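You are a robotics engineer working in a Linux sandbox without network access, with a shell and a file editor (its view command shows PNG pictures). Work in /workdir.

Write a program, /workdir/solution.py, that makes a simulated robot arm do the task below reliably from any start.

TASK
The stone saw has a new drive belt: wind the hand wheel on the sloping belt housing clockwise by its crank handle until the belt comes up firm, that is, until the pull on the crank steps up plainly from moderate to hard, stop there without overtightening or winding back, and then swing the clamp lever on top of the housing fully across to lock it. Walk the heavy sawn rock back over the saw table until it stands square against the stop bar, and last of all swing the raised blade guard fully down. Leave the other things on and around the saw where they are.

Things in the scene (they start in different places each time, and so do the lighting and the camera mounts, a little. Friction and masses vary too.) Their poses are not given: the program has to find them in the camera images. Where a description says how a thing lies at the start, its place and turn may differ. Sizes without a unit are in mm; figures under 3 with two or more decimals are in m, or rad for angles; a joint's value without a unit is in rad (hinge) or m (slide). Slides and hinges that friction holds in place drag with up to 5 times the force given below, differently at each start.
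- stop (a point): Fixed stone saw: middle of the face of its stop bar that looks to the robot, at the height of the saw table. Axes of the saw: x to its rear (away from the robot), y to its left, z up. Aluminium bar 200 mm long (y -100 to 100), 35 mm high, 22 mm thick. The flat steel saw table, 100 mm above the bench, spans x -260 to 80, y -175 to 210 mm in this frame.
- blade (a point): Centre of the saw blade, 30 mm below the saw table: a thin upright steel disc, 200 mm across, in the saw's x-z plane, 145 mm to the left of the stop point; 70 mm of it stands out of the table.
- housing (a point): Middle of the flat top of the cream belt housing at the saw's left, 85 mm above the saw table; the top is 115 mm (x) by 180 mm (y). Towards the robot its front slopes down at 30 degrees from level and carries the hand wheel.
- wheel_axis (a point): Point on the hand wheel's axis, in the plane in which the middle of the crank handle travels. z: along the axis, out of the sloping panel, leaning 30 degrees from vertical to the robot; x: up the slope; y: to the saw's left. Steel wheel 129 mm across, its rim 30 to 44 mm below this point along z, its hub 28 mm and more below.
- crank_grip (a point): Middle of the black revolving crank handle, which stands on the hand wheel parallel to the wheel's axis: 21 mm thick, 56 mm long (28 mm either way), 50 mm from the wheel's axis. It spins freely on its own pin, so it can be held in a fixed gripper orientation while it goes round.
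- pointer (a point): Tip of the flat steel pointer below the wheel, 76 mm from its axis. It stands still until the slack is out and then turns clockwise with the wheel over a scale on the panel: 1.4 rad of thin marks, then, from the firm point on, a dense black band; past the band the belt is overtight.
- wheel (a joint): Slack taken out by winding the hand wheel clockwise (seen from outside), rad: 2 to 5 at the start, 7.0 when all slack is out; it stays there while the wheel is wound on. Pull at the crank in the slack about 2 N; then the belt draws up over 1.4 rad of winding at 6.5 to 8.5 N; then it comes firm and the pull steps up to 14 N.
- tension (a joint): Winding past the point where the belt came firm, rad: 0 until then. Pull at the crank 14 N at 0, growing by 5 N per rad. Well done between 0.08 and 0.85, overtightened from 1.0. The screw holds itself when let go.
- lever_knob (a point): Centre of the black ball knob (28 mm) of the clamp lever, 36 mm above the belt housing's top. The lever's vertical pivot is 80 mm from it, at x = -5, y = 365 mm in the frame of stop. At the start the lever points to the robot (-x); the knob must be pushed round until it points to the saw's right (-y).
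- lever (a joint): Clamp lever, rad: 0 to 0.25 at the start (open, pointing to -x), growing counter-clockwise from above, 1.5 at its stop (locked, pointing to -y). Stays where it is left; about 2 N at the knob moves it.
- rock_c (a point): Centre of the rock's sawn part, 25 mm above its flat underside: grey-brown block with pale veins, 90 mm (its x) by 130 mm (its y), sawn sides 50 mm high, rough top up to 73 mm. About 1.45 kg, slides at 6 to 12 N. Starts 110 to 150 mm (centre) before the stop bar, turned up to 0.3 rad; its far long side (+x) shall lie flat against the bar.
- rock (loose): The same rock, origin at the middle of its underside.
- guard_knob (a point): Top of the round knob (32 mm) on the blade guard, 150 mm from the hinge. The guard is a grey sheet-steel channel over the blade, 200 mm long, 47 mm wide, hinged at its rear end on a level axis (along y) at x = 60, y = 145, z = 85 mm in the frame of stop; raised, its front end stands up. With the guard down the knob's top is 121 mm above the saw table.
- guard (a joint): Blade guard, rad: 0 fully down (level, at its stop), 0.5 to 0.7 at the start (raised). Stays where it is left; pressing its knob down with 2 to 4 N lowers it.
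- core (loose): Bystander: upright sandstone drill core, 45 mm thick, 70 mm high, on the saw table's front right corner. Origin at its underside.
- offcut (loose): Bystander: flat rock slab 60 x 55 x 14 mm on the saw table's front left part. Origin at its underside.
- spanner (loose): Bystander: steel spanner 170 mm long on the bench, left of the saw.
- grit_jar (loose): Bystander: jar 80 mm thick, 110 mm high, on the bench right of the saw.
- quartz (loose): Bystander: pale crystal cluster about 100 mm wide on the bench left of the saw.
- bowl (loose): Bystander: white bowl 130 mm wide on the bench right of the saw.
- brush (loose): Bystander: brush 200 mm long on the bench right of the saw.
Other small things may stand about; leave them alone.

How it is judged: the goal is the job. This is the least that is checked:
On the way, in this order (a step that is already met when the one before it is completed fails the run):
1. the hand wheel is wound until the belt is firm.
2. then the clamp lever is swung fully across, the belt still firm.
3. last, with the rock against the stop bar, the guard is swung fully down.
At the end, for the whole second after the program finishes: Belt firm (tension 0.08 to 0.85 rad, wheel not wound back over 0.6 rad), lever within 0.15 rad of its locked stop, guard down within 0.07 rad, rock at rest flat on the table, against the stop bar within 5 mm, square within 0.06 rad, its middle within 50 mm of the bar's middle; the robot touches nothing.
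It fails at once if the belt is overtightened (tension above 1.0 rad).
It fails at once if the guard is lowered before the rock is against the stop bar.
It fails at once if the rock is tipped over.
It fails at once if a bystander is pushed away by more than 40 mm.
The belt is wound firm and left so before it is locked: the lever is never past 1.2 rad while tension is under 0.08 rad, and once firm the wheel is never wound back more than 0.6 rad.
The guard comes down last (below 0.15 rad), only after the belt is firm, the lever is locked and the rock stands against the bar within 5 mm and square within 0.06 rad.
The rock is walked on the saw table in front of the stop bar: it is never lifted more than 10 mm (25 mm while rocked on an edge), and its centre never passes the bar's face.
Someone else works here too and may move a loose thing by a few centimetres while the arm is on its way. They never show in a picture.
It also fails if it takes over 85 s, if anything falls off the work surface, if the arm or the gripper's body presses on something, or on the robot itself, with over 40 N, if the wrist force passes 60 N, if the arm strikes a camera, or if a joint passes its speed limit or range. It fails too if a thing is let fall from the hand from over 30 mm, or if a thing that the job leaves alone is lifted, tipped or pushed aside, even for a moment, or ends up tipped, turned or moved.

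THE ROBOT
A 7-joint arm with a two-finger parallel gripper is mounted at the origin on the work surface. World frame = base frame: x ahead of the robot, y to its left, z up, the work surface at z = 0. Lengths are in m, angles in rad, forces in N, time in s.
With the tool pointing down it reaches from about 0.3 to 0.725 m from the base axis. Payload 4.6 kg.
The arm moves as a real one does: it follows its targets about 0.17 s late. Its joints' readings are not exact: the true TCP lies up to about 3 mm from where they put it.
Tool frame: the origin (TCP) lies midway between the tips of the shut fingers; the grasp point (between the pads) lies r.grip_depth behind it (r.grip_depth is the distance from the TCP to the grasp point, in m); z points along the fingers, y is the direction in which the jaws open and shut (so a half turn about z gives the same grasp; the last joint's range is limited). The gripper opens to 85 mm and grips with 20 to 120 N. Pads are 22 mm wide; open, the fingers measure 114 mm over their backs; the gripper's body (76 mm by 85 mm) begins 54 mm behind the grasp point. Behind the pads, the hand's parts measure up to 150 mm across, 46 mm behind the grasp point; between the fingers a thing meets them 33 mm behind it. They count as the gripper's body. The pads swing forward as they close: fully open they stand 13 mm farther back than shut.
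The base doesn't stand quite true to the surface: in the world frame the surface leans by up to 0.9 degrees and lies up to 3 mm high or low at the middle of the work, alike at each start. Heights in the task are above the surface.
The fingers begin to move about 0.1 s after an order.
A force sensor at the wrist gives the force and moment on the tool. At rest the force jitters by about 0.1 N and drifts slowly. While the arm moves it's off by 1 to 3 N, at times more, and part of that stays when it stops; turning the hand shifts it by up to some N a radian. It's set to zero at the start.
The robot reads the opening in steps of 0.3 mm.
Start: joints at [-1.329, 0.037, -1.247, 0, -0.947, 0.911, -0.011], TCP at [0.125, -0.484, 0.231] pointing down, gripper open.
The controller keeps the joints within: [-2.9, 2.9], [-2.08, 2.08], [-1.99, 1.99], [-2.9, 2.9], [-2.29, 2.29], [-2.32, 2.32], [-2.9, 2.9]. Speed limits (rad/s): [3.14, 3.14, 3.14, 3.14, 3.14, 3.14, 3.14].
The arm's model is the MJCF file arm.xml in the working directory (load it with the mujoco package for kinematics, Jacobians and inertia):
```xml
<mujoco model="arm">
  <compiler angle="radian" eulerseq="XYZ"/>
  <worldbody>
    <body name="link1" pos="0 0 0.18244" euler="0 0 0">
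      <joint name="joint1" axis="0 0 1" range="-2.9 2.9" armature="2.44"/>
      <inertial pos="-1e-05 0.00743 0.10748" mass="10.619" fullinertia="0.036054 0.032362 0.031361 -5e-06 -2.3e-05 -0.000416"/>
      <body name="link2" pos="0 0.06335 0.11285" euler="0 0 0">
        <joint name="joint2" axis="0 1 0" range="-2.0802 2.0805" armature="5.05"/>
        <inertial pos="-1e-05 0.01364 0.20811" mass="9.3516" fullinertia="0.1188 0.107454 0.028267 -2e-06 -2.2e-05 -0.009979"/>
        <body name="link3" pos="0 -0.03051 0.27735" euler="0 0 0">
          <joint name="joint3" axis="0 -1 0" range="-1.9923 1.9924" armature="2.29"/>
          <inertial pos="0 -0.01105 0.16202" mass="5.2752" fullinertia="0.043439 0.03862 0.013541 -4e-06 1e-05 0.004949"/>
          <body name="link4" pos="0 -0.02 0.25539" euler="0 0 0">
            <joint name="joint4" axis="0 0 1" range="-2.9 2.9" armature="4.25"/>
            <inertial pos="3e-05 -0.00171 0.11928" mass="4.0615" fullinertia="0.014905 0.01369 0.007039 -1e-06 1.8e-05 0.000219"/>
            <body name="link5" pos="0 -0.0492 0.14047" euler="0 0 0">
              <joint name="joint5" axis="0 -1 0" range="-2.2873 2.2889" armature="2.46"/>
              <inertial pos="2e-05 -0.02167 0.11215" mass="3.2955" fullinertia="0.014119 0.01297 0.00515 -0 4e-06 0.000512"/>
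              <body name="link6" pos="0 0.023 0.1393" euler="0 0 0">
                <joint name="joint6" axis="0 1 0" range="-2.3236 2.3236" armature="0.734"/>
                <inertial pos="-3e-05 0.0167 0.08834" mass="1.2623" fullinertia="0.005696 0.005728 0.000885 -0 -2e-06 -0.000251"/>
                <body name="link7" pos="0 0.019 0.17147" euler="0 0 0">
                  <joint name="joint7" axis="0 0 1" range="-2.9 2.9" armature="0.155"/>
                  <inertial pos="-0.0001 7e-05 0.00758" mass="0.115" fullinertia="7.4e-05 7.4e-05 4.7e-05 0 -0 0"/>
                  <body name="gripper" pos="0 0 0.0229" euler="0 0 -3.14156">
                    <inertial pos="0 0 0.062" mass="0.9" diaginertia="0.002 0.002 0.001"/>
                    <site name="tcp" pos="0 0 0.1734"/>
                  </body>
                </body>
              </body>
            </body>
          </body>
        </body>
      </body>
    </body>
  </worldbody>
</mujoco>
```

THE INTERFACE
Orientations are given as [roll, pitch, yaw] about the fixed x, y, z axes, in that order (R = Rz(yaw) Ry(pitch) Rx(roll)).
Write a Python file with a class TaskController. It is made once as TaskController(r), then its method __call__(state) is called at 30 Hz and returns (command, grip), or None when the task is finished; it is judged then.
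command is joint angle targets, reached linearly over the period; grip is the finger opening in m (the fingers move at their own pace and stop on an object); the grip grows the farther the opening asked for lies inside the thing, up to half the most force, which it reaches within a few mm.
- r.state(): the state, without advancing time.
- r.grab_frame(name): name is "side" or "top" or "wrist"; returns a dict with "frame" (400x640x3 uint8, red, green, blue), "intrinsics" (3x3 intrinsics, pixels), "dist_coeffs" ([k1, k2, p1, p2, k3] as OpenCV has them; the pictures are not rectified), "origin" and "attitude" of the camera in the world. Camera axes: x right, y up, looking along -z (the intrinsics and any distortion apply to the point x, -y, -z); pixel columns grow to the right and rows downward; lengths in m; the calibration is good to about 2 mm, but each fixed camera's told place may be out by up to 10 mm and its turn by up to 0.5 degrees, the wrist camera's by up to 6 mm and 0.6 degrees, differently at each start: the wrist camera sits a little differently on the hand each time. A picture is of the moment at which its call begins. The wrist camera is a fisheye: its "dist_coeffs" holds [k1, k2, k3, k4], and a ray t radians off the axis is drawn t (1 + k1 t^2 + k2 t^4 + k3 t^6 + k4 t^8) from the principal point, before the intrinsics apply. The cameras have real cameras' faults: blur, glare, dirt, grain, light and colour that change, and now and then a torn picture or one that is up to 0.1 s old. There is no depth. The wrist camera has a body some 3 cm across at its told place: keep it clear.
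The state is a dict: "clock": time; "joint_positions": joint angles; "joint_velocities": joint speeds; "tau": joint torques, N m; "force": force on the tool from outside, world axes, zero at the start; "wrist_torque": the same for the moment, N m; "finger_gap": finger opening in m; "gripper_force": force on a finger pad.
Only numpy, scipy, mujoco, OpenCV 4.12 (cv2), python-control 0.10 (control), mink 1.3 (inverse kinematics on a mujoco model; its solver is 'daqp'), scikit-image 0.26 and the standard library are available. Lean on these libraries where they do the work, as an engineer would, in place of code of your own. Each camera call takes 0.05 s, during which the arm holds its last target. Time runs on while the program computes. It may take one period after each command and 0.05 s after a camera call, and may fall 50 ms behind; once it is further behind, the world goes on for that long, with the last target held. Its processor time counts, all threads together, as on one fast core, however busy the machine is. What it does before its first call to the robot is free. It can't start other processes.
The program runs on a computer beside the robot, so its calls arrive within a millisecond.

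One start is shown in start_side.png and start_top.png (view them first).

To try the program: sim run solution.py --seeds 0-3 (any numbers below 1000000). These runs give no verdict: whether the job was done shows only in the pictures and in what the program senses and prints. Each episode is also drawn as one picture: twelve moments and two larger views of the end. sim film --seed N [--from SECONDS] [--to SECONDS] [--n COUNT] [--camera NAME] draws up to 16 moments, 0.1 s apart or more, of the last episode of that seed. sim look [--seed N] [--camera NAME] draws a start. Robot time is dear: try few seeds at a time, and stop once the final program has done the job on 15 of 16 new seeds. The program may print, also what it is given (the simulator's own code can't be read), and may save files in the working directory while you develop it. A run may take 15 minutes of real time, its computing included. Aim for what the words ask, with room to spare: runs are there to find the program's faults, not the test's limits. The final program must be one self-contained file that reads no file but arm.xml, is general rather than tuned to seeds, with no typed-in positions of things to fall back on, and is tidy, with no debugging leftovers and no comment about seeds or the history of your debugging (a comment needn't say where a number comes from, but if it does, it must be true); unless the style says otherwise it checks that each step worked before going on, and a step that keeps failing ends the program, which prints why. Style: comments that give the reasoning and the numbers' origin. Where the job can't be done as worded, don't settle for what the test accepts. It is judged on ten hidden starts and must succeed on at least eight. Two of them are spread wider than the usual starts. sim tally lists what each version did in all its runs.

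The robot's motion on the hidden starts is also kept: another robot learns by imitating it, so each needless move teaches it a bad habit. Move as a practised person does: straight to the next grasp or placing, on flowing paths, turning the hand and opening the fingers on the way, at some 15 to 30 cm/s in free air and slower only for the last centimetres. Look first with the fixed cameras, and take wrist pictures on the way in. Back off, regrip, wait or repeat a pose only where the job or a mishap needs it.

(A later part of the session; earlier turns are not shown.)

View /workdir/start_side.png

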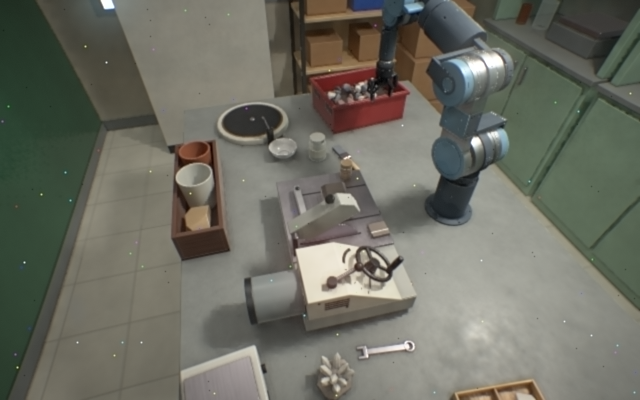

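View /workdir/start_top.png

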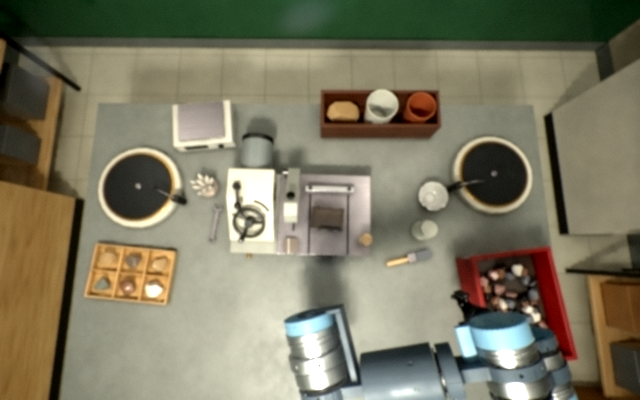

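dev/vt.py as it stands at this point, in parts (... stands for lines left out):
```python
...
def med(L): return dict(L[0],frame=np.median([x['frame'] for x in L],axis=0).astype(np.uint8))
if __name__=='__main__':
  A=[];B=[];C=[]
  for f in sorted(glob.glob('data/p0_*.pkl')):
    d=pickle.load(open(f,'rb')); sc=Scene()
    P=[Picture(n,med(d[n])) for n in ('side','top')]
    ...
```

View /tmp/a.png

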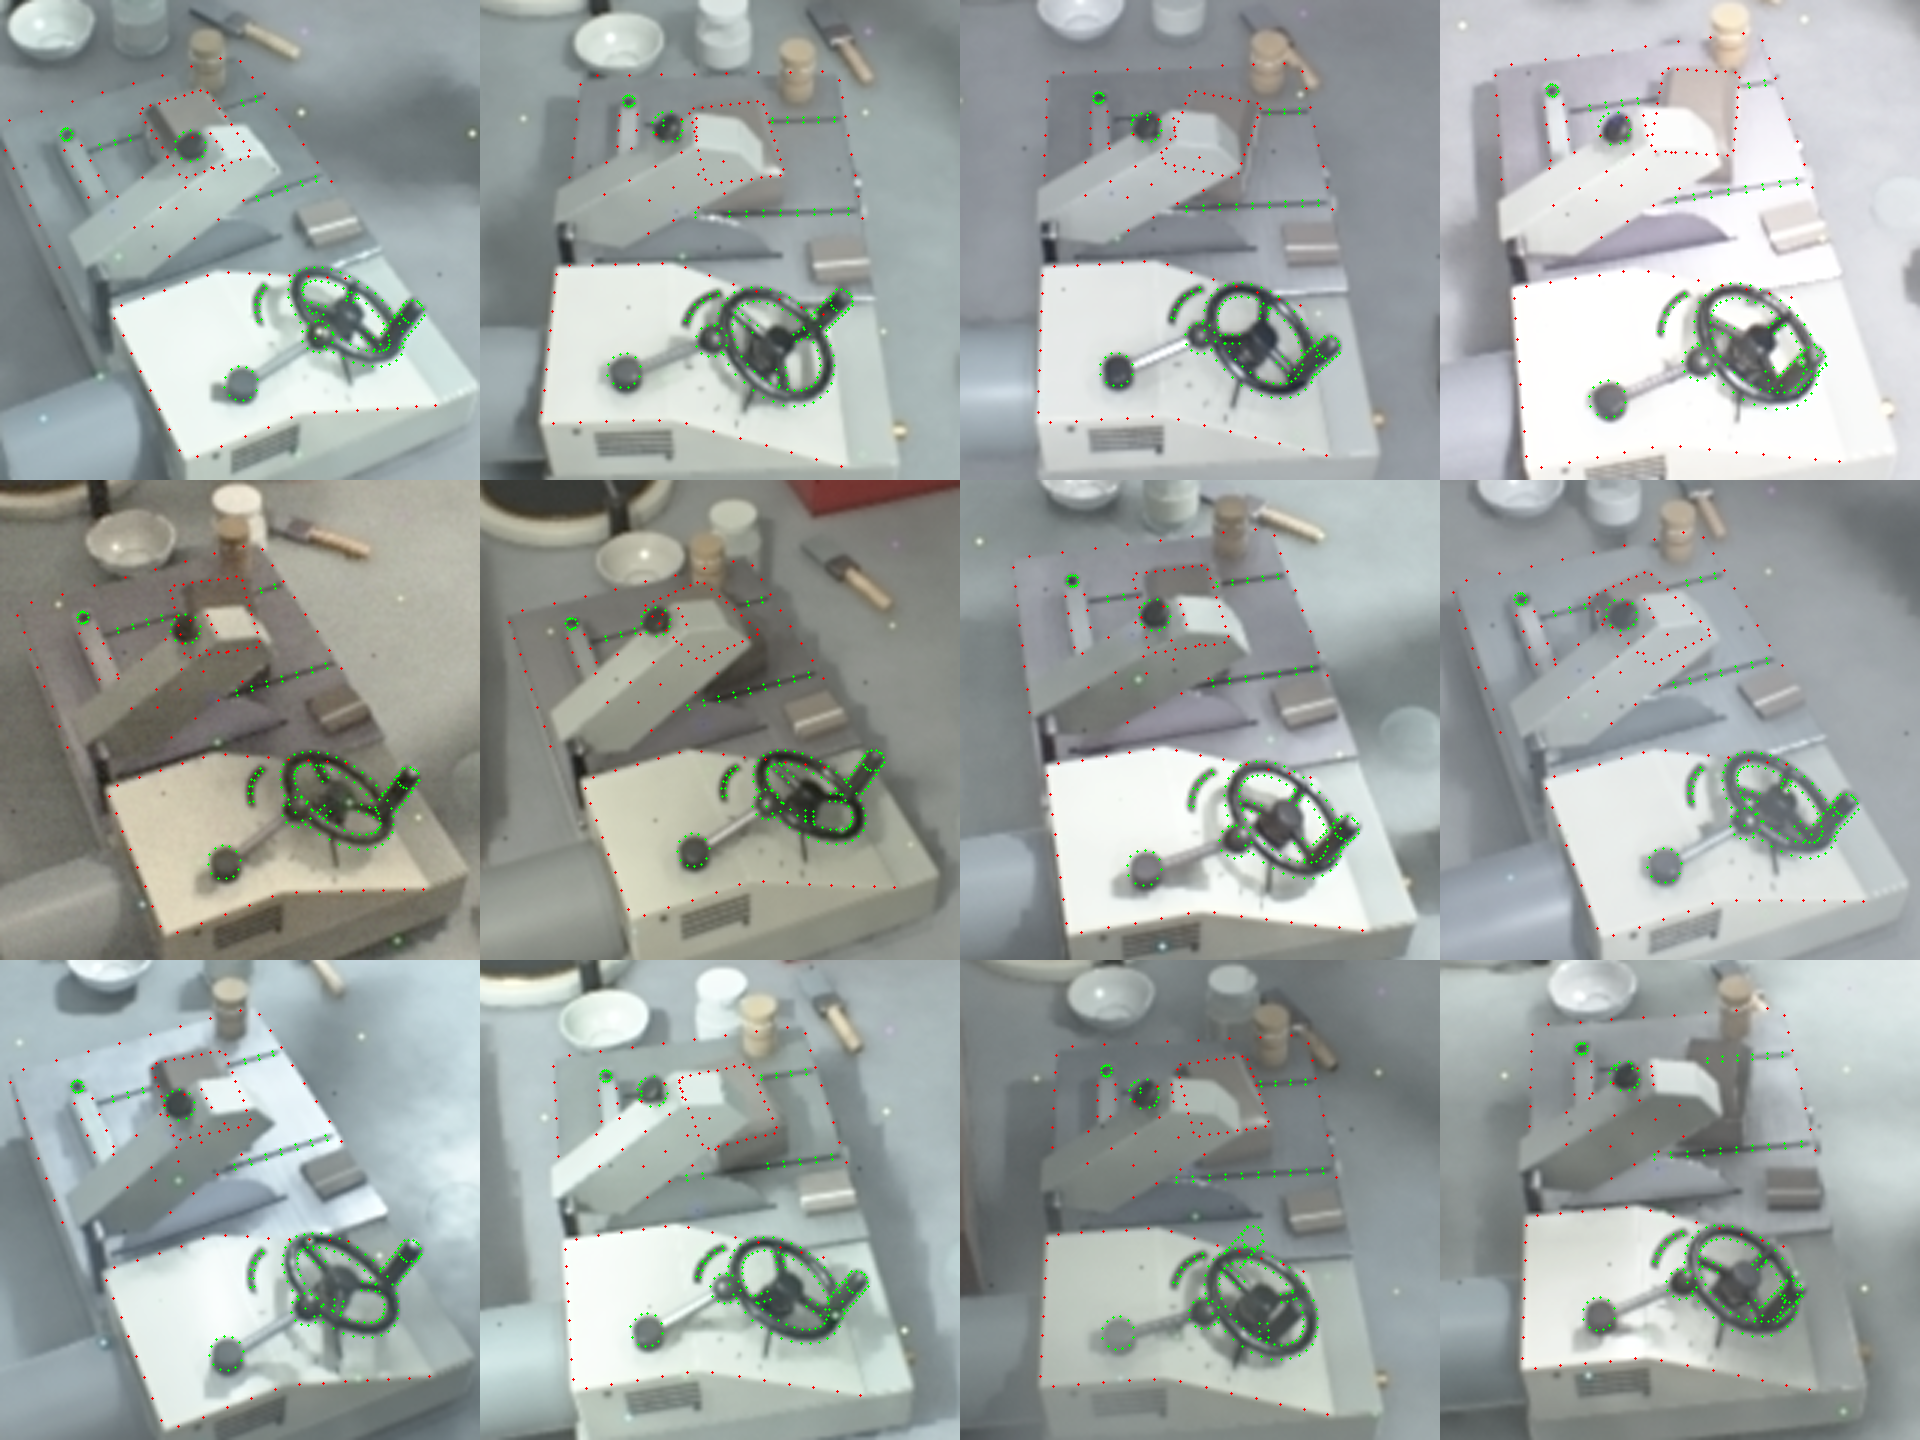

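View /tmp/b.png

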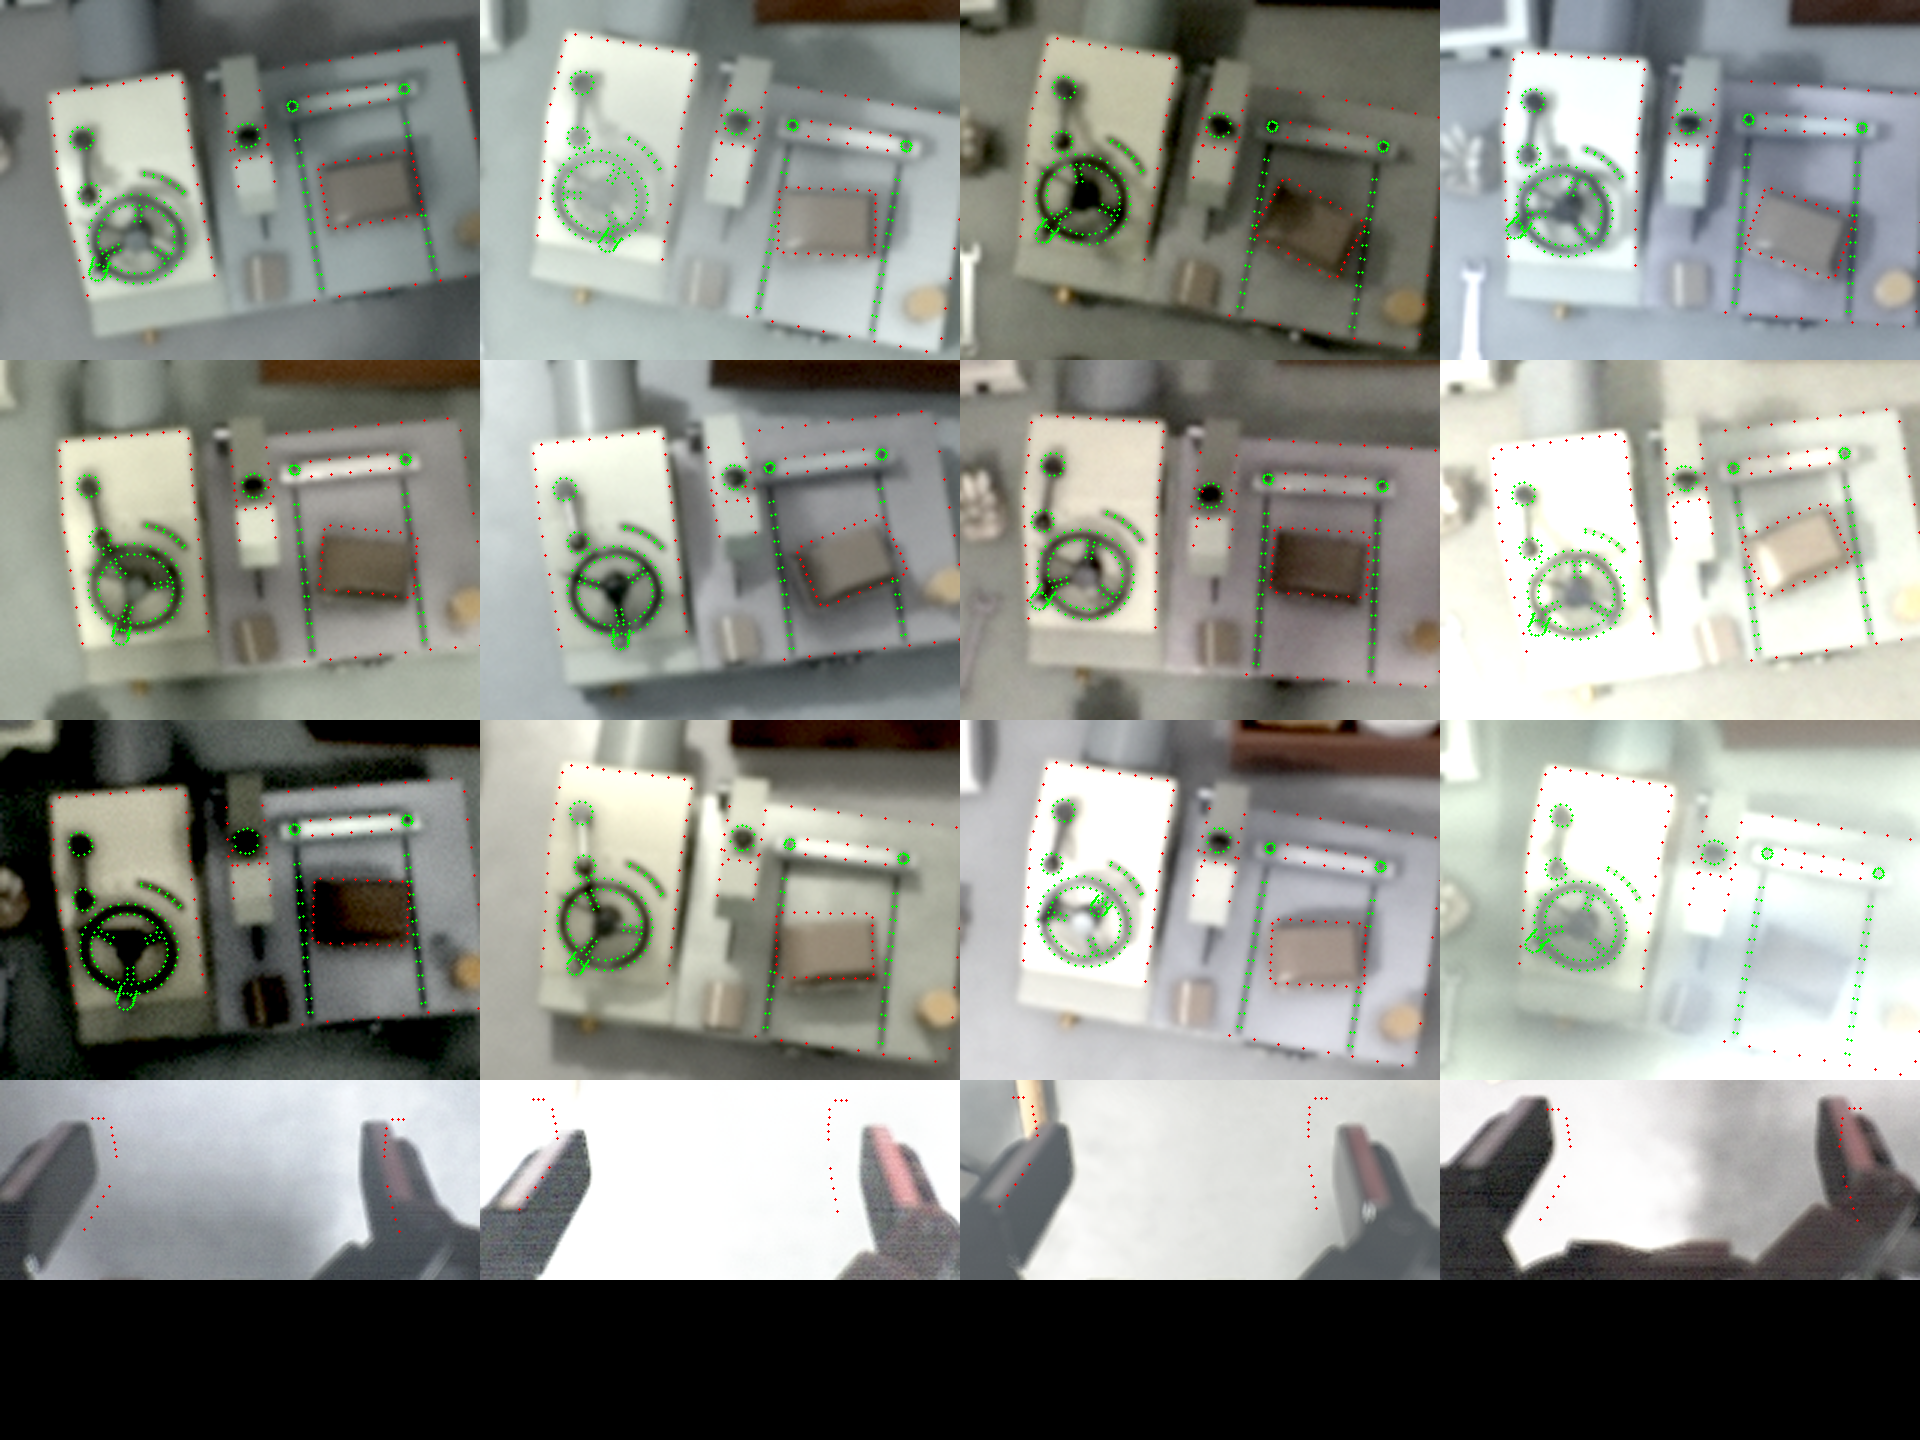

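```bash
cd /workdir; python - <<'E'
s=open('dev/part_vision.py').read()
s=s.replace("ends[::side]","ends[::-side]")
s=s.replace("from collections import deque\n","import time\nfrom collections import deque\n")
s=s.replace("""            layers[height] = self.sample(image, warp)
""","""            layers[height] = self.sample(image, warp)
        yield
""")
s=s.replace("""np.minimum(np.abs(left - right), 1)
""","""np.minimum(np.abs(left - right), 1)
            yield
""")
s=s.replace("""            scores, axes = picture.vote(picture.grey / (2 * picture.contrast.clip(1.0)), outline,
                                        (0.52, 0.0), (0.2, 0.28), 0.005,
                                        np.arange(-0.55, 0.56, 0.05))""","""            scores, axes = finish(picture.vote(picture.grey / (2 * picture.contrast.clip(1.0)), outline,
                                               (0.52, 0.0), (0.2, 0.28), 0.005,
                                               np.arange(-0.55, 0.56, 0.05)))""")
s=s.replace("""            score, (yaw, x, y) = best(*picture.vote(brown / 0.2, np.vstack(edges), centre, reach,
                                                    step, yaws, signed=True))""","""            score, (yaw, x, y) = best(*(yield from picture.vote(
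                brown / 0.2, np.vstack(edges), centre, reach, step, yaws, signed=True)))""")
s=s.replace("""np.arange(-0.09, 0.091, 0.015)
            yield
""","""np.arange(-0.09, 0.091, 0.015)
""")
s=s.replace("""        if picture.match < 0.4 or picture.surprise > 40:  # torn, washed out or mistaken
""","""        picture.own = state[24:]
        if picture.match < 0.4 or picture.surprise > 40:  # torn, washed out or mistaken
            aim(prior)
""")
open('dev/part_vision.py','w').write(s)
E
cat > dev/part_motion.py <<'E'


# ------------------------------------------------------------------------- moving

PERIOD = 1 / 30
FREE_SPEED = 0.28     # in free air
WORK_SPEED = 0.10     # while pushing something
CREEP_SPEED = 0.010   # onto a hard stop: the arm's 0.17 s lag then overruns by under 2 mm
ACCELERATION = 0.7
BUMP_FORCE = 15.0     # well above the sensor's 1 to 3 N of error in motion
JOINT_SPEED = 2.2     # of the 3.14 rad/s allowed


def hand(tilt, yaw=0.0):
    """Tool axes in the saw's frame: fingers down and leaning `tilt` away from the robot,
    jaws across, the wrist camera on the far side, where it is highest."""
    return turn(yaw * Z) @ turn(-tilt * Y) @ np.diag([1.0, -1.0, -1.0])


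def ease(share):
    share = np.clip(share, 0, 1)
    return share * share * (3 - 2 * share)


class Arm:
    """Cartesian motion. The methods that move are generators of (joint targets, grip)."""

    def __init__(self, robot):
        self.model = mujoco.MjModel.from_xml_path("arm.xml")
        self.data = mujoco.MjData(self.model)
        self.solver = mink.Configuration(self.model)
        self.reach = mink.FrameTask("tcp", "site", position_cost=10.0, orientation_cost=3.0)
        # The spare freedom shares the elbow's bend between joints 3 and 5 and keeps joint 4 still.
        self.posture = mink.PostureTask(self.model, 0.02 * np.array([0, 0, 1, 1, 1, 0, 0]), gain=0.05)
        self.posture.set_target(np.array([0, 0, -1.0, 0, -1.0, 0, 0]))
        self.limits = [mink.ConfigurationLimit(self.model, min_distance_from_limits=0.05)]
        self.history = deque(maxlen=4)  # (time, tool pose) over the last 0.1 s
        self.clock = None
        self.sense(robot.state())
        self.solver.update(self.state["joint_positions"])
        self.target = self.tool.copy()
        self.grip, self.speed = 0.085, 0.0
        self.bias = np.zeros(3)

    def sense(self, state):
        self.state = state
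        # Paths run on the clock, so that the time a picture takes is made up for.
        self.step = PERIOD if self.clock is None else np.clip(state["clock"] - self.clock, PERIOD, 0.085)
        self.clock = state["clock"]
        self.data.qpos[:] = state["joint_positions"]
        mujoco.mj_kinematics(self.model, self.data)
        self.tool = pose(self.data.site("tcp").xpos, self.data.site("tcp").xmat.reshape(3, 3))
        self.history.append((self.clock, self.tool))

    @property
    def force(self):
        return self.state["force"] - self.bias

    def twist(self, camera):
        """Velocity of a camera on the hand, in its own axes."""
        then, tool = self.history[0]
        back = np.linalg.inv(camera) @ tool @ np.linalg.inv(self.tool) @ camera
        return -np.r_[back[:3, 3], cv2.Rodrigues(back[:3, :3])[0].ravel()] / max(self.clock - then, PERIOD)

    def command(self, position, rotation):
        self.target = pose(position, rotation)
        self.reach.set_target(mink.SE3.from_matrix(self.target))
        before = self.solver.q.copy()
        for _ in range(3):
            self.solver.integrate_inplace(mink.solve_ik(
                self.solver, [self.reach, self.posture], 1.0, "daqp", 1e-4, limits=self.limits), 1.0)
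        change = self.solver.q - before
        self.solver.update(before + change / max(1.0, np.abs(change).max() / (JOINT_SPEED * self.step)))
        if np.linalg.norm(self.reach.compute_error(self.solver)[:3]) > 0.015:
            raise Failure("the arm cannot reach where it has to go")
        return self.solver.q.copy(), self.grip

    def hold(self, seconds, until=lambda: False):
        self.speed, end = 0.0, self.clock + seconds
        while self.clock < end and not until():
            yield self.solver.q.copy(), self.grip

    def travel(self, points, rotation=None, speed=FREE_SPEED, arrive=0.0, turned_by=0.8,
               goal=None, each=None, limit=None):
        """Move along the spline that rounds off the corners of `points`; False on a bump.

        arrive: the speed at the end, for flowing into the next move.
        turned_by: the share of the way after which the hand has its new rotation.
        goal: gives the latest pose for the path's end; the path bends over to it.
        each: called every period with the length of path left.
        limit: the force expected at most; if None, the move is taken to be in free air.
        """
        start = self.target
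        corners = np.vstack([start[:3, 3], points])
        degree = min(3, len(corners) - 1)
        knots = np.r_[np.zeros(degree), np.linspace(0, 1, len(corners) - degree + 1), np.ones(degree)]
        path = BSpline(knots, corners, degree)(np.linspace(0, 1, 200))
        legs = np.linalg.norm(np.diff(path, axis=0), axis=1) + 1e-9
        along = np.r_[0, np.cumsum(legs)]
        # Slow down in time for bends and for the end.
        bend = np.linalg.norm(np.diff(unit(np.diff(path, axis=0)), axis=0), axis=1) / legs[1:]
        cap = np.r_[speed, np.clip(np.sqrt(1.5 * ACCELERATION / (bend + 1e-6)), 0.03, speed), arrive]
        braking = 2 * 0.6 * ACCELERATION * along
        cap = np.minimum.accumulate((cap ** 2 + braking)[::-1])[::-1] - braking
        rotation = start[:3, :3] if rotation is None else rotation
        turning = Slerp([0, 1], Rotation.from_matrix([start[:3, :3], rotation]))
        done, shift = 0.0, np.zeros(6)
        while done < along[-1]:
            allowed = max(np.sqrt(max(np.interp(done, along, cap), 0)), 0.008)
            if goal:
                latest = goal()
                pending = np.r_[latest[:3, 3] - path[-1],
                                cv2.Rodrigues(latest[:3, :3] @ rotation.T)[0].ravel()] - shift
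                size = np.linalg.norm(pending * [1, 1, 1, 0.1, 0.1, 0.1])
                shift += pending * self.step * min(5.0, 0.12 / (size + 1e-9))
                # A large correction is taken in before the last stretch is begun.
                if size > 0.004:
                    allowed = min(allowed, max(2.5 * (along[-1] - done - 0.03 - size), 0))
            self.speed = np.clip(allowed, self.speed - 2 * ACCELERATION * self.step,
                                 self.speed + ACCELERATION * self.step)
            done = min(done + self.speed * self.step, along[-1])
            share = ease(done / along[-1] / turned_by)
            position = [np.interp(done, along, axis) for axis in path.T] + share * shift[:3]
            if each:
                each(along[-1] - done)
            yield self.command(position, turn(share * shift[3:]) @ turning(share).as_matrix())
            if np.linalg.norm(self.force) > (limit or BUMP_FORCE):
                self.stop()
                return False
            if limit is None:  # nothing is touched, so what is read is the sensor's error
                self.bias += 0.1 * self.force.clip(-1.5, 1.5)
        self.speed = min(self.speed, arrive)
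        return True

    def stop(self):
        """Drop the lead that the target has over the arm."""
        self.solver.update(self.state["joint_positions"])
        self.target, self.speed = self.tool.copy(), 0.0

    def press(self, direction, distance, rise):
        """Creep on until the push has grown by `rise` over the drag; whether it did."""
        start, drag = self.target, deque(maxlen=12)
        done = 0.0
        while done < distance:
            push = -self.force @ direction
            drag.append(push)
            if push > min(np.median(drag) + rise, 30.0):
                self.stop()
                return True
            done += CREEP_SPEED * self.step
            yield self.command(start[:3, 3] + done * direction, start[:3, :3])
        self.speed = 0.0
        return False


# ------------------------------------------------------------------------ the job

DRAW_UP = 1.4        # given: winding from the end of the slack to the firm point
PAST_FIRM = 0.45     # the middle of the well-done range, 0.08 to 0.85
MOST_WINDING = 7.6   # 5 rad of slack at most, the drawing up, and some to spare
TRIES = 3


def firm_point(wound, pull):
    """The winding at which the belt comes firm, by fitting the given staircase of pulls
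    (+5.5 N when the slack is out, +12 N and 5 N/rad from firm) to those felt so far.
    The level in the slack is left free. Returns inf while there is no step yet."""
    wound, pull = np.array(wound), np.array(pull)
    firm = np.r_[np.arange(DRAW_UP + 0.3, wound[-1] + DRAW_UP - 0.08, 0.02), 1e3][:, None]
    miss = pull - np.where(wound > firm, 12 + 5 * (wound - firm), 5.5 * (wound > firm - DRAW_UP))
    miss -= np.median(miss, axis=1, keepdims=True)
    return firm[np.abs(miss).sum(1).argmin(), 0]


class TaskController:
    def __init__(self, r):
        self.robot = r
        self.scene = Scene()
        self.arm = Arm(r)
        self.watching = None  # what wrist pictures are being taken for, if anything
        self.thinking = None  # the unfinished work on the last of them
        self.next_look = 0.0
        self.plan = self.job()

    def __call__(self, state):
        began = time.thread_time()
        self.arm.sense(state)
        try:
            order = next(self.plan, None)
        except Failure as failure:
            print(f"Stopped at {state['clock']:.1f} s: {failure}.")
            return None
        if self.thinking:  # half a period's work at most, so that the motion does not stall
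            for _ in self.thinking:
                if time.thread_time() - began > PERIOD / 2:
                    break
            else:
                self.thinking = None
        elif self.watching and state["clock"] >= self.next_look:
            self.next_look = state["clock"] + 0.35
            self.thinking = self.watching(self.wrist_picture())
        return order

    def job(self):
        self.survey()
        yield from self.take_crank()
        yield from self.wind()
        yield from self.lock_lever()
        yield from self.set_rock()
        yield from self.lower_guard()
        print(f"Done in {self.arm.clock:.1f} s.")

    # Looking

    def fixed_picture(self, name):
        """The median of three frames, which drops a torn one and some of the grain."""
        shots = [self.robot.grab_frame(name) for _ in range(3)]
        a, b, c = (shot["frame"] for shot in shots)
        return Picture(name, dict(shots[0], frame=np.clip(c, np.minimum(a, b), np.maximum(a, b))))

    def wrist_picture(self):
        picture = Picture("wrist", self.robot.grab_frame("wrist"))
        picture.twist = self.arm.twist(picture.told)
        return picture

    def survey(self):
        scene = self.scene
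        for _ in range(TRIES):
            if finish(scene.see_pads(self.wrist_picture(), self.arm.tool)):
                break
        for _ in range(TRIES):
            pictures = [self.fixed_picture(name) for name in ("top", "side")]
            scene.find_saw(pictures)
            matched = [picture for picture in pictures if finish(scene.see_saw(picture))]
            if matched:
                break
        else:
            raise Failure("the saw was not found in the fixed cameras")
        for picture in matched:
            for joint in JOINTS:
                scene.see_joint(picture, joint)
        finish(scene.see_rock(pictures[0]))
        self.arm.clock = self.robot.state()["clock"]

    def watch_saw(self, picture):
        if (yield from self.scene.see_saw(picture)):
            for joint in JOINTS:
                yield
                self.scene.see_joint(picture, joint)

    def watch_rock(self, picture):
        yield from self.scene.see_saw(picture)
        yield from self.scene.see_rock(picture)

    def on_saw(self, *points):
        return place(self.scene.saw, np.array(points))

    def tip(self):
        """Where the TCP is, in the saw's frame."""
        return place(np.linalg.inv(self.scene.saw), self.arm.tool[:3, 3])

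    # The belt

    def take_crank(self):
        arm, scene = self.arm, self.scene

        def grasp():
            # Finger tips at the handle's middle: the pads hold its upper half and pass
            # over the lever's knob, whose top is 7 mm below that level.
            handle = place(WHEEL, CRANK_RADIUS * spoke(scene.angle("crank")) - 0.002 * Z)
            return scene.saw @ pose(handle, hand(WHEEL_LEAN))

        def on_the_way(left):
            self.watching = self.watch_saw if 0.025 < left < 0.6 else None
            arm.grip = 0.055 if left < 0.5 else arm.grip

        axis = scene.saw[:3, :3] @ WHEEL[:3, 2]
        end, here = grasp(), arm.target[:3, 3]
        # Round the front of the saw, above the core and clear of the raised guard's nose.
        route = [here + mm(60, 70, 90), *self.on_saw(mm(-270, -60, 240), mm(-270, 220, 240)),
                 end[:3, 3] + 0.10 * axis, end[:3, 3] + 0.05 * axis, end[:3, 3]]
        if not (yield from arm.travel(route, end[:3, :3], goal=grasp, each=on_the_way)):
            raise Failure("bumped into something on the way to the crank")
        self.watching = self.thinking = None
        arm.grip = 0.0
        yield from arm.hold(1.5, lambda: arm.state["gripper_force"] > 30)
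        if abs(arm.state["finger_gap"] - HANDLE_THICKNESS) > 0.004:
            raise Failure("the crank handle is not between the pads")

    def wind(self):
        arm, scene = self.arm, self.scene
        axes, rotation = scene.saw[:3, :3] @ WHEEL[:3, :3], arm.target[:3, :3]
        first, radius = scene.angle("crank"), CRANK_RADIUS
        centre = arm.target[:3, 3] - radius * axes @ spoke(first)
        led, felt, rate, firm = 0.0, 0.0, 0.0, np.inf
        wound, pull = [], []
        while led < firm + PAST_FIRM:
            x, y, _ = (arm.tool[:3, 3] - centre) @ axes
            felt += wrap(first - np.arctan2(y, x) - felt)
            outward, backward = axes @ spoke(first - felt), axes @ spoke(first - felt + np.pi / 2)
            if felt > 0.1:
                wound.append(felt)
                pull.append(arm.force @ backward)
                firm = firm_point(wound, pull)
            if felt > MOST_WINDING or np.linalg.norm(arm.force) > 45:
                arm.stop()
                raise Failure("the belt did not come firm as it should")
            # Give way to the forces that do not turn the wheel.
            give = 0.0002 * arm.step
            centre = centre + give * (arm.force @ outward * outward + arm.force @ axes[:, 2] * axes[:, 2])
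            radius += give * 0.5 * arm.force @ outward
            left = firm + PAST_FIRM - led
            rate = min(rate + 5.0 * arm.step, 2.0, 0.25 + 1.5 * max(left, 0))
            led += rate * arm.step
            yield arm.command(centre + radius * axes @ spoke(first - led), rotation)
        yield from arm.hold(0.15)
        self.wlog = wound, pull, firm, first, radius, centre
        arm.grip = 0.045
        yield from arm.hold(1.0, lambda: arm.state["finger_gap"] > HANDLE_THICKNESS + 0.006)

    # The lever

    def lock_lever(self):
        arm, scene = self.arm, self.scene
        rotation = scene.saw[:3, :3] @ hand(0.15)

        def pusher(angle):
            # Tips 9 mm below the knob's centre, and so 9 mm above the wheel's rim.
            return lever_knob(angle) - 0.009 * Z

        behind = scene.angle("lever") - 0.48
        here = self.tip()
        clear = here + 0.055 * WHEEL[:3, 2]

        def on_the_way(left):
            if (self.tip() - here) @ WHEEL[:3, 2] > 0.03:
                arm.grip = 0.0

        route = self.on_saw(clear, pusher(behind) + mm(-20, 10, 75), pusher(behind - 0.1) + 0.02 * Z,
                            pusher(behind - 0.05), pusher(behind + 0.1))
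        if not (yield from arm.travel(route, rotation, arrive=0.07, each=on_the_way)):
            raise Failure("bumped into something on the way to the lever")
        # Knob and finger side by side span this much of the circle.
        last = LEVER_LOCKED - (LEVER_BALL + 0.0095) / LEVER_LENGTH
        sweep = self.on_saw(*pusher(np.linspace(behind + 0.2, last - 0.05, 10)))
        yield from arm.travel(sweep, speed=0.13, arrive=CREEP_SPEED, limit=30.0)
        stopped = yield from arm.press(scene.saw[:3, :3] @ -spoke(last + np.pi / 2), 0.012, 5.0)
        print('lever', stopped, self.tip() - pusher(last))

    # The rock

    def set_rock(self):
        arm, scene = self.arm, self.scene
        tilt, height, gap = 0.3, 0.014, 0.055
        reach = 0.009  # the pads' leading corners, ahead of the TCP

        def pusher(x, y, yaw, before=0.0):
            return pose(np.array([x, y, height]) - (ROCK_HALF[0] + reach + before) * spoke(yaw),
                        hand(tilt, yaw))

        def ready():
            rock = scene.rock if scene.rock is not None else mm(-150, 0, 0)
            return scene.saw @ pusher(*rock, before=0.012)

        def on_the_way(left):
            self.watching = self.watch_rock if 0.03 < left < 0.36 else None
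            arm.grip = gap if left < 0.35 else arm.grip

        here, end = self.tip(), ready()
        ahead, up = scene.saw[:3, 0], scene.saw[:3, 2]
        route = [*self.on_saw(here + mm(-12, 0, 20), here + mm(-30, 0, 120), mm(-170, 170, 260)),
                 end[:3, 3] - 0.03 * ahead + 0.2 * up, end[:3, 3] - 0.025 * ahead + 0.06 * up,
                 end[:3, 3] - 0.015 * ahead, end[:3, 3]]
        if not (yield from arm.travel(route, end[:3, :3], arrive=0.06, goal=ready, each=on_the_way, limit=20.0)):
            raise Failure("bumped into something on the way to the rock")
        self.watching = self.thinking = None
        x, y, yaw = scene.rock
        run = -ROCK_HALF[0] - x
        y_end = y - np.clip(y, -0.3 * run, 0.3 * run)
        shares = np.linspace(0, 1, 6)
        route = self.on_saw(*[pusher(x + s * (run - 0.004), y + ease(s) * (y_end - y),
                                     yaw * (1 - ease(s / 0.8)))[:3, 3] for s in shares])
        yield from arm.travel(route, scene.saw[:3, :3] @ hand(tilt), WORK_SPEED, CREEP_SPEED, limit=32.0)
        stopped = yield from arm.press(scene.saw[:3, 0], 0.012, 7.0)
        print('rock', scene.rock, stopped, self.tip() - pusher(-ROCK_HALF[0], y_end, 0.0)[:3, 3])

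    # The guard

    def lower_guard(self):
        arm, scene = self.arm, self.scene
        rotation = hand(0.15)

        def pusher(angle):
            return place(guard_frame(angle), GUARD_KNOB) + rotation @ mm(7, 0, 0)

        above = scene.angle("guard") + 0.08
        here = self.tip()

        def on_the_way(left):
            self.watching = self.watch_rock if 0.05 < self.tip()[2] < 0.2 else None
            if self.tip()[2] > 0.08:
                arm.grip = 0.0

        top = pusher(above)
        route = self.on_saw(here + mm(-20, 0, 10), here + mm(-30, 0, 120),
                            [top[0] - 0.03, min(here[1], 0.03) + 0.02, top[2] + 0.05],
                            pusher(above + 0.2) + 0.02 * Z, top)
        if not (yield from arm.travel(route, scene.saw[:3, :3] @ rotation, arrive=0.08, each=on_the_way, limit=35.0)):
            raise Failure("bumped into something on the way to the guard")
        print('rock after', scene.rock)
        self.watching = self.thinking = None
        sweep = self.on_saw(*[pusher(a) for a in np.linspace(above - 0.05, 0.025, 8)])
        yield from arm.travel(sweep, speed=0.13, arrive=CREEP_SPEED, limit=35.0)
        stopped = yield from arm.press(-scene.saw[:3, 2], 0.012, 5.0)
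        print('guard', stopped, self.tip() - pusher(0.0))
        yield from arm.travel(self.on_saw(self.tip() + mm(-10, 0, 60)), limit=40.0)
        yield from arm.hold(0.15)
E
cat > dev/logger.py <<'E'


import pickle, sys
_Base = TaskController
class _Rec:
    def __init__(s, r, log): s.r, s.log, s.grip_depth = r, log, r.grip_depth
    def state(s): return s.r.state()
    def grab_frame(s, n):
        st = s.r.state(); f = s.r.grab_frame(n); s.log['shots'].append(dict(f, name=n, t=st['clock'], q=st['joint_positions'])); return f
class TaskController(_Base):
    def __init__(s, r):
        s.log = dict(shots=[], rows=[], pics=[]); s.P = []; s.fn = 'data/r_%d.pkl' % time.time_ns()
        super().__init__(_Rec(r, s.log))
    def wrist_picture(s):
        p = super().wrist_picture(); s.P.append((len(s.log['shots']) - 1, p, s.phase())); return p
    def phase(s):
        g, names = s.plan, []
        while g is not None and hasattr(g, 'gi_code'): names.append(g.gi_code.co_name); g = g.gi_yieldfrom
        return '/'.join(names[1:])
    def __call__(s, st):
        t = time.thread_time(); o = super().__call__(st); a = s.arm
        s.log['rows'].append(dict(st, phase=s.phase(), tool=a.tool, target=a.target, bias=a.bias.copy(), cmd=o, cpu=time.thread_time() - t, saw=s.scene.saw))
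        if o is None:
            s.log['pics'] = [(i, ph, {k: v for k, v in vars(p).items() if k in ('view', 'twist', 'match', 'surprise', 'own', 'rock')}) for i, p, ph in s.P]
            s.log['wlog'] = getattr(s, 'wlog', None); s.log['evidence'] = s.scene.evidence
            s.log['end'] = {n: s.robot.r.grab_frame(n) for n in ('side', 'top', 'wrist')}; s.log['state'] = s.scene.state
            pickle.dump(s.log, open(s.fn, 'wb')); print(s.fn)
        return o
E
cat > dev/build.sh <<'E'
cd /workdir; cat dev/part_vision.py dev/part_motion.py > solution.py; cat solution.py dev/logger.py > dev/logged.py
E
sh dev/build.sh; python dev/vt.py | grep -v rock | cut -c60-;  python dev/vt.py | grep rock | cut -c60-
cat > dev/dry.py <<'E'
# kinematic dry run: ideal lagging arm, saved start pictures, no wrist pictures
import sys,pickle,glob; sys.path.insert(0,'.'); sys.path.insert(0,'dev')
import numpy as np, solution as S
np.set_printoptions(precision=2,suppress=True,linewidth=200)
for f in sorted(glob.glob('data/p0_*.pkl'))[:int(sys.argv[1])]:
    d=pickle.load(open(f,'rb'))
    class R:
        grip_depth=.0187; st=dict(d['state'])
        def state(s): return dict(s.st)
        def grab_frame(s,n): return d[n][0]
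    r=R(); c=S.TaskController(r); c.watch_saw=c.watch_rock=None; Q=[];ph=[]
    S.firm_point=lambda w,p: 5.0
    while True:
        o=c(r.state())
        if o is None: break
        q=r.st['joint_positions']; r.st['joint_positions']=q+(o[0]-q)*.2; r.st['clock']+=1/30; r.st['finger_gap']=max(o[1],.021); r.st['gripper_force']=50
        Q.append(o[0])
    Q=np.array(Q); print(Q.min(0),Q.max(0),np.abs(np.diff(Q,axis=0)).max(0)*30)
E
python dev/dry.py 12 | grep -E "^\[|Stop|Done"
```

View /tmp/b.png

```text
4, 0.52, True, 1.85, 0.06, 0.52] [0.731 2.002 0.966 2.324 1.    2.133] 
 0.22, 0.61, True, -2.51, 0.22, 0.61] [0.774 1.099 0.949 0.85  1.    2.71 ] 
0.22, 0.63, True, 2.37, 0.24, 0.65] [0.752 1.072 0.957 1.145 0.962 3.501] 
0.12, 0.61, True, 1.75, 0.1, 0.6] [0.731 0.989 0.974 1.265 1.    3.548] 
8, 0.55, True, -1.82, 0.2, 0.55] [0.803 1.004 0.902 3.415 1.    3.389] 
 0.82, 0.61, True, 1.19, 0.16, 0.63] [0.774 2.507 0.936 1.617 1.    0.229] 
0.0, 0.54, True, 1.92, 0.0, 0.55] [0.774 0.422 0.974 1.747 1.    2.013] 
, 0.65, True, 1.88, 0.08, 0.66] [0.722 2.095 0.949 1.761 1.    1.269] 
.0, 0.61, True, -1.99, 0.06, 0.61] [0.803 1.039 0.932 0.185 1.    0.587] 
0.26, 0.65, True, 2.65, 0.24, 0.65] [0.782 0.363 0.923 1.07  1.    0.351] 
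.06, 0.66, True, -0.63, 0.04, 0.65] [0.765 1.234 0.94  2.841 1.    3.31 ] 
4, 0.6, True, -2.23, 0.18, 0.63] [0.718 1.192 0.94  4.021 1.    3.919] 
.015])) [0.335 0.123 0.048] [ 2.725 -2.531 -1.902  0.723  1.519  1.353]
.15 ])) [0.325 0.138 0.061] [-2.597 -3.483  0.989  1.713 -0.468  3.232]
345])) [0.373 0.124 0.048] [-1.298 -3.732 -3.803  1.01  -1.3    0.461]
.27 ])) [0.318 0.154 0.056] [-2.112  4.404 -2.264 -2.546 -1.193  0.06 ]
.195])) [0.32  0.189 0.057] [-1.179  1.933 -4.764 -1.787 -0.648  1.872]
.27 ])) [0.314 0.123 0.047] [-0.935 -0.491  0.613  0.164 -0.047  1.323]
.   ])) [0.281 0.135 0.057] [-2.739 -1.471  2.526  0.947 -0.555  2.147]
7])) [0.276 0.132 0.056] [-2.889 -0.568 -1.038 -0.095 -1.368  1.734]
12 ])) [0.285 0.126 0.048] [ 1.01  -1.372 -1.474  0.28   0.122 -0.542]
.12 ])) [0.285 0.116 0.049] [ 0.196 -0.728  1.243  0.437  0.791  1.567]
])) [0.338 0.16  0.07 ] [ 2.296 -2.315 -4.249  0.293  0.846  1.067]
0.225])) [0.292 0.111 0.048] [-2.401 -3.535 -3.867  0.976 -1.94   0.211]
Stopped at 2.5 s: the arm cannot reach where it has to go.
[-1.33 -1.03 -1.78 -0.21 -1.39  0.54 -0.17] [ 0.51  0.04 -1.19  0.2  -0.96  0.9   0.34] [2.2  0.62 0.39 1.   0.42 0.28 1.29]
Stopped at 3.6 s: the crank handle is not between the pads.
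[-1.33 -0.78 -1.68 -0.44 -1.33  0.06 -0.01] [ 0.83  0.04 -1.2   0.06 -0.96  0.9   0.95] [1.49 0.63 0.35 0.59 0.42 0.69 0.73]
Stopped at 3.8 s: the crank handle is not between the pads.
[-1.33 -0.83 -1.69 -0.48 -1.34  0.15 -0.01] [ 1.01  0.04 -1.2   0.06 -0.96  0.9   1.09] [1.69 0.74 0.36 0.65 0.42 0.59 0.81]
Stopped at 4.1 s: the crank handle is not between the pads.
[-1.33 -0.76 -1.63 -0.46 -1.32  0.24 -0.01] [ 1.02  0.1  -1.2   0.06 -0.96  0.9   1.04] [1.42 0.78 0.4  0.51 0.42 0.47 0.61]
Stopped at 3.6 s: the crank handle is not between the pads.
[-1.33 -0.86 -1.91 -0.28 -1.41 -0.08 -0.25] [ 0.7   0.04 -1.19  0.21 -0.96  0.9   0.55] [1.78 0.49 0.35 0.85 0.42 0.69 1.32]
Stopped at 3.4 s: the crank handle is not between the pads.
[-1.33 -0.84 -1.94 -0.1  -1.44 -0.12 -0.44] [ 0.33  0.04 -1.18  0.28 -0.96  0.9   0.17] [1.65 0.55 0.42 0.82 0.42 0.73 1.3 ]
Stopped at 3.9 s: the crank handle is not between the pads.
[-1.33 -0.84 -1.7  -0.46 -1.34  0.13 -0.01] [ 1.03  0.04 -1.2   0.08 -0.96  0.9   1.01] [1.65 0.76 0.35 0.65 0.42 0.57 0.78]
Stopped at 3.8 s: the crank handle is not between the pads.
[-1.33 -0.88 -1.74 -0.4  -1.36  0.04 -0.07] [ 1.01  0.04 -1.19  0.15 -0.96  0.9   0.83] [1.79 0.7  0.33 0.78 0.42 0.63 1.03]
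Stopped at 3.7 s: the crank handle is not between the pads.
[-1.33 -0.82 -1.85 -0.36 -1.38 -0.04 -0.12] [ 0.89  0.04 -1.19  0.16 -0.96  0.9   0.72] [1.64 0.5  0.3  0.74 0.42 0.69 1.09]
Stopped at 3.6 s: the crank handle is not between the pads.
[-1.33 -0.78 -1.74 -0.4  -1.34  0.01 -0.01] [ 0.8   0.04 -1.19  0.09 -0.96  0.9   0.85] [1.48 0.6  0.33 0.62 0.42 0.64 0.85]
Stopped at 3.7 s: the crank handle is not between the pads.
[-1.33 -0.67 -1.6  -0.34 -1.3   0.13 -0.01] [ 0.59  0.04 -1.19  0.07 -0.96  0.9   0.66] [1.19 0.8  0.38 0.47 0.42 0.5  0.6 ]
Stopped at 3.8 s: the crank handle is not between the pads.
[-1.33 -0.77 -1.66 -0.45 -1.32  0.15 -0.01] [ 0.88  0.04 -1.19  0.06 -0.96  0.9   1.  ] [1.51 0.76 0.34 0.58 0.42 0.54 0.71]
```

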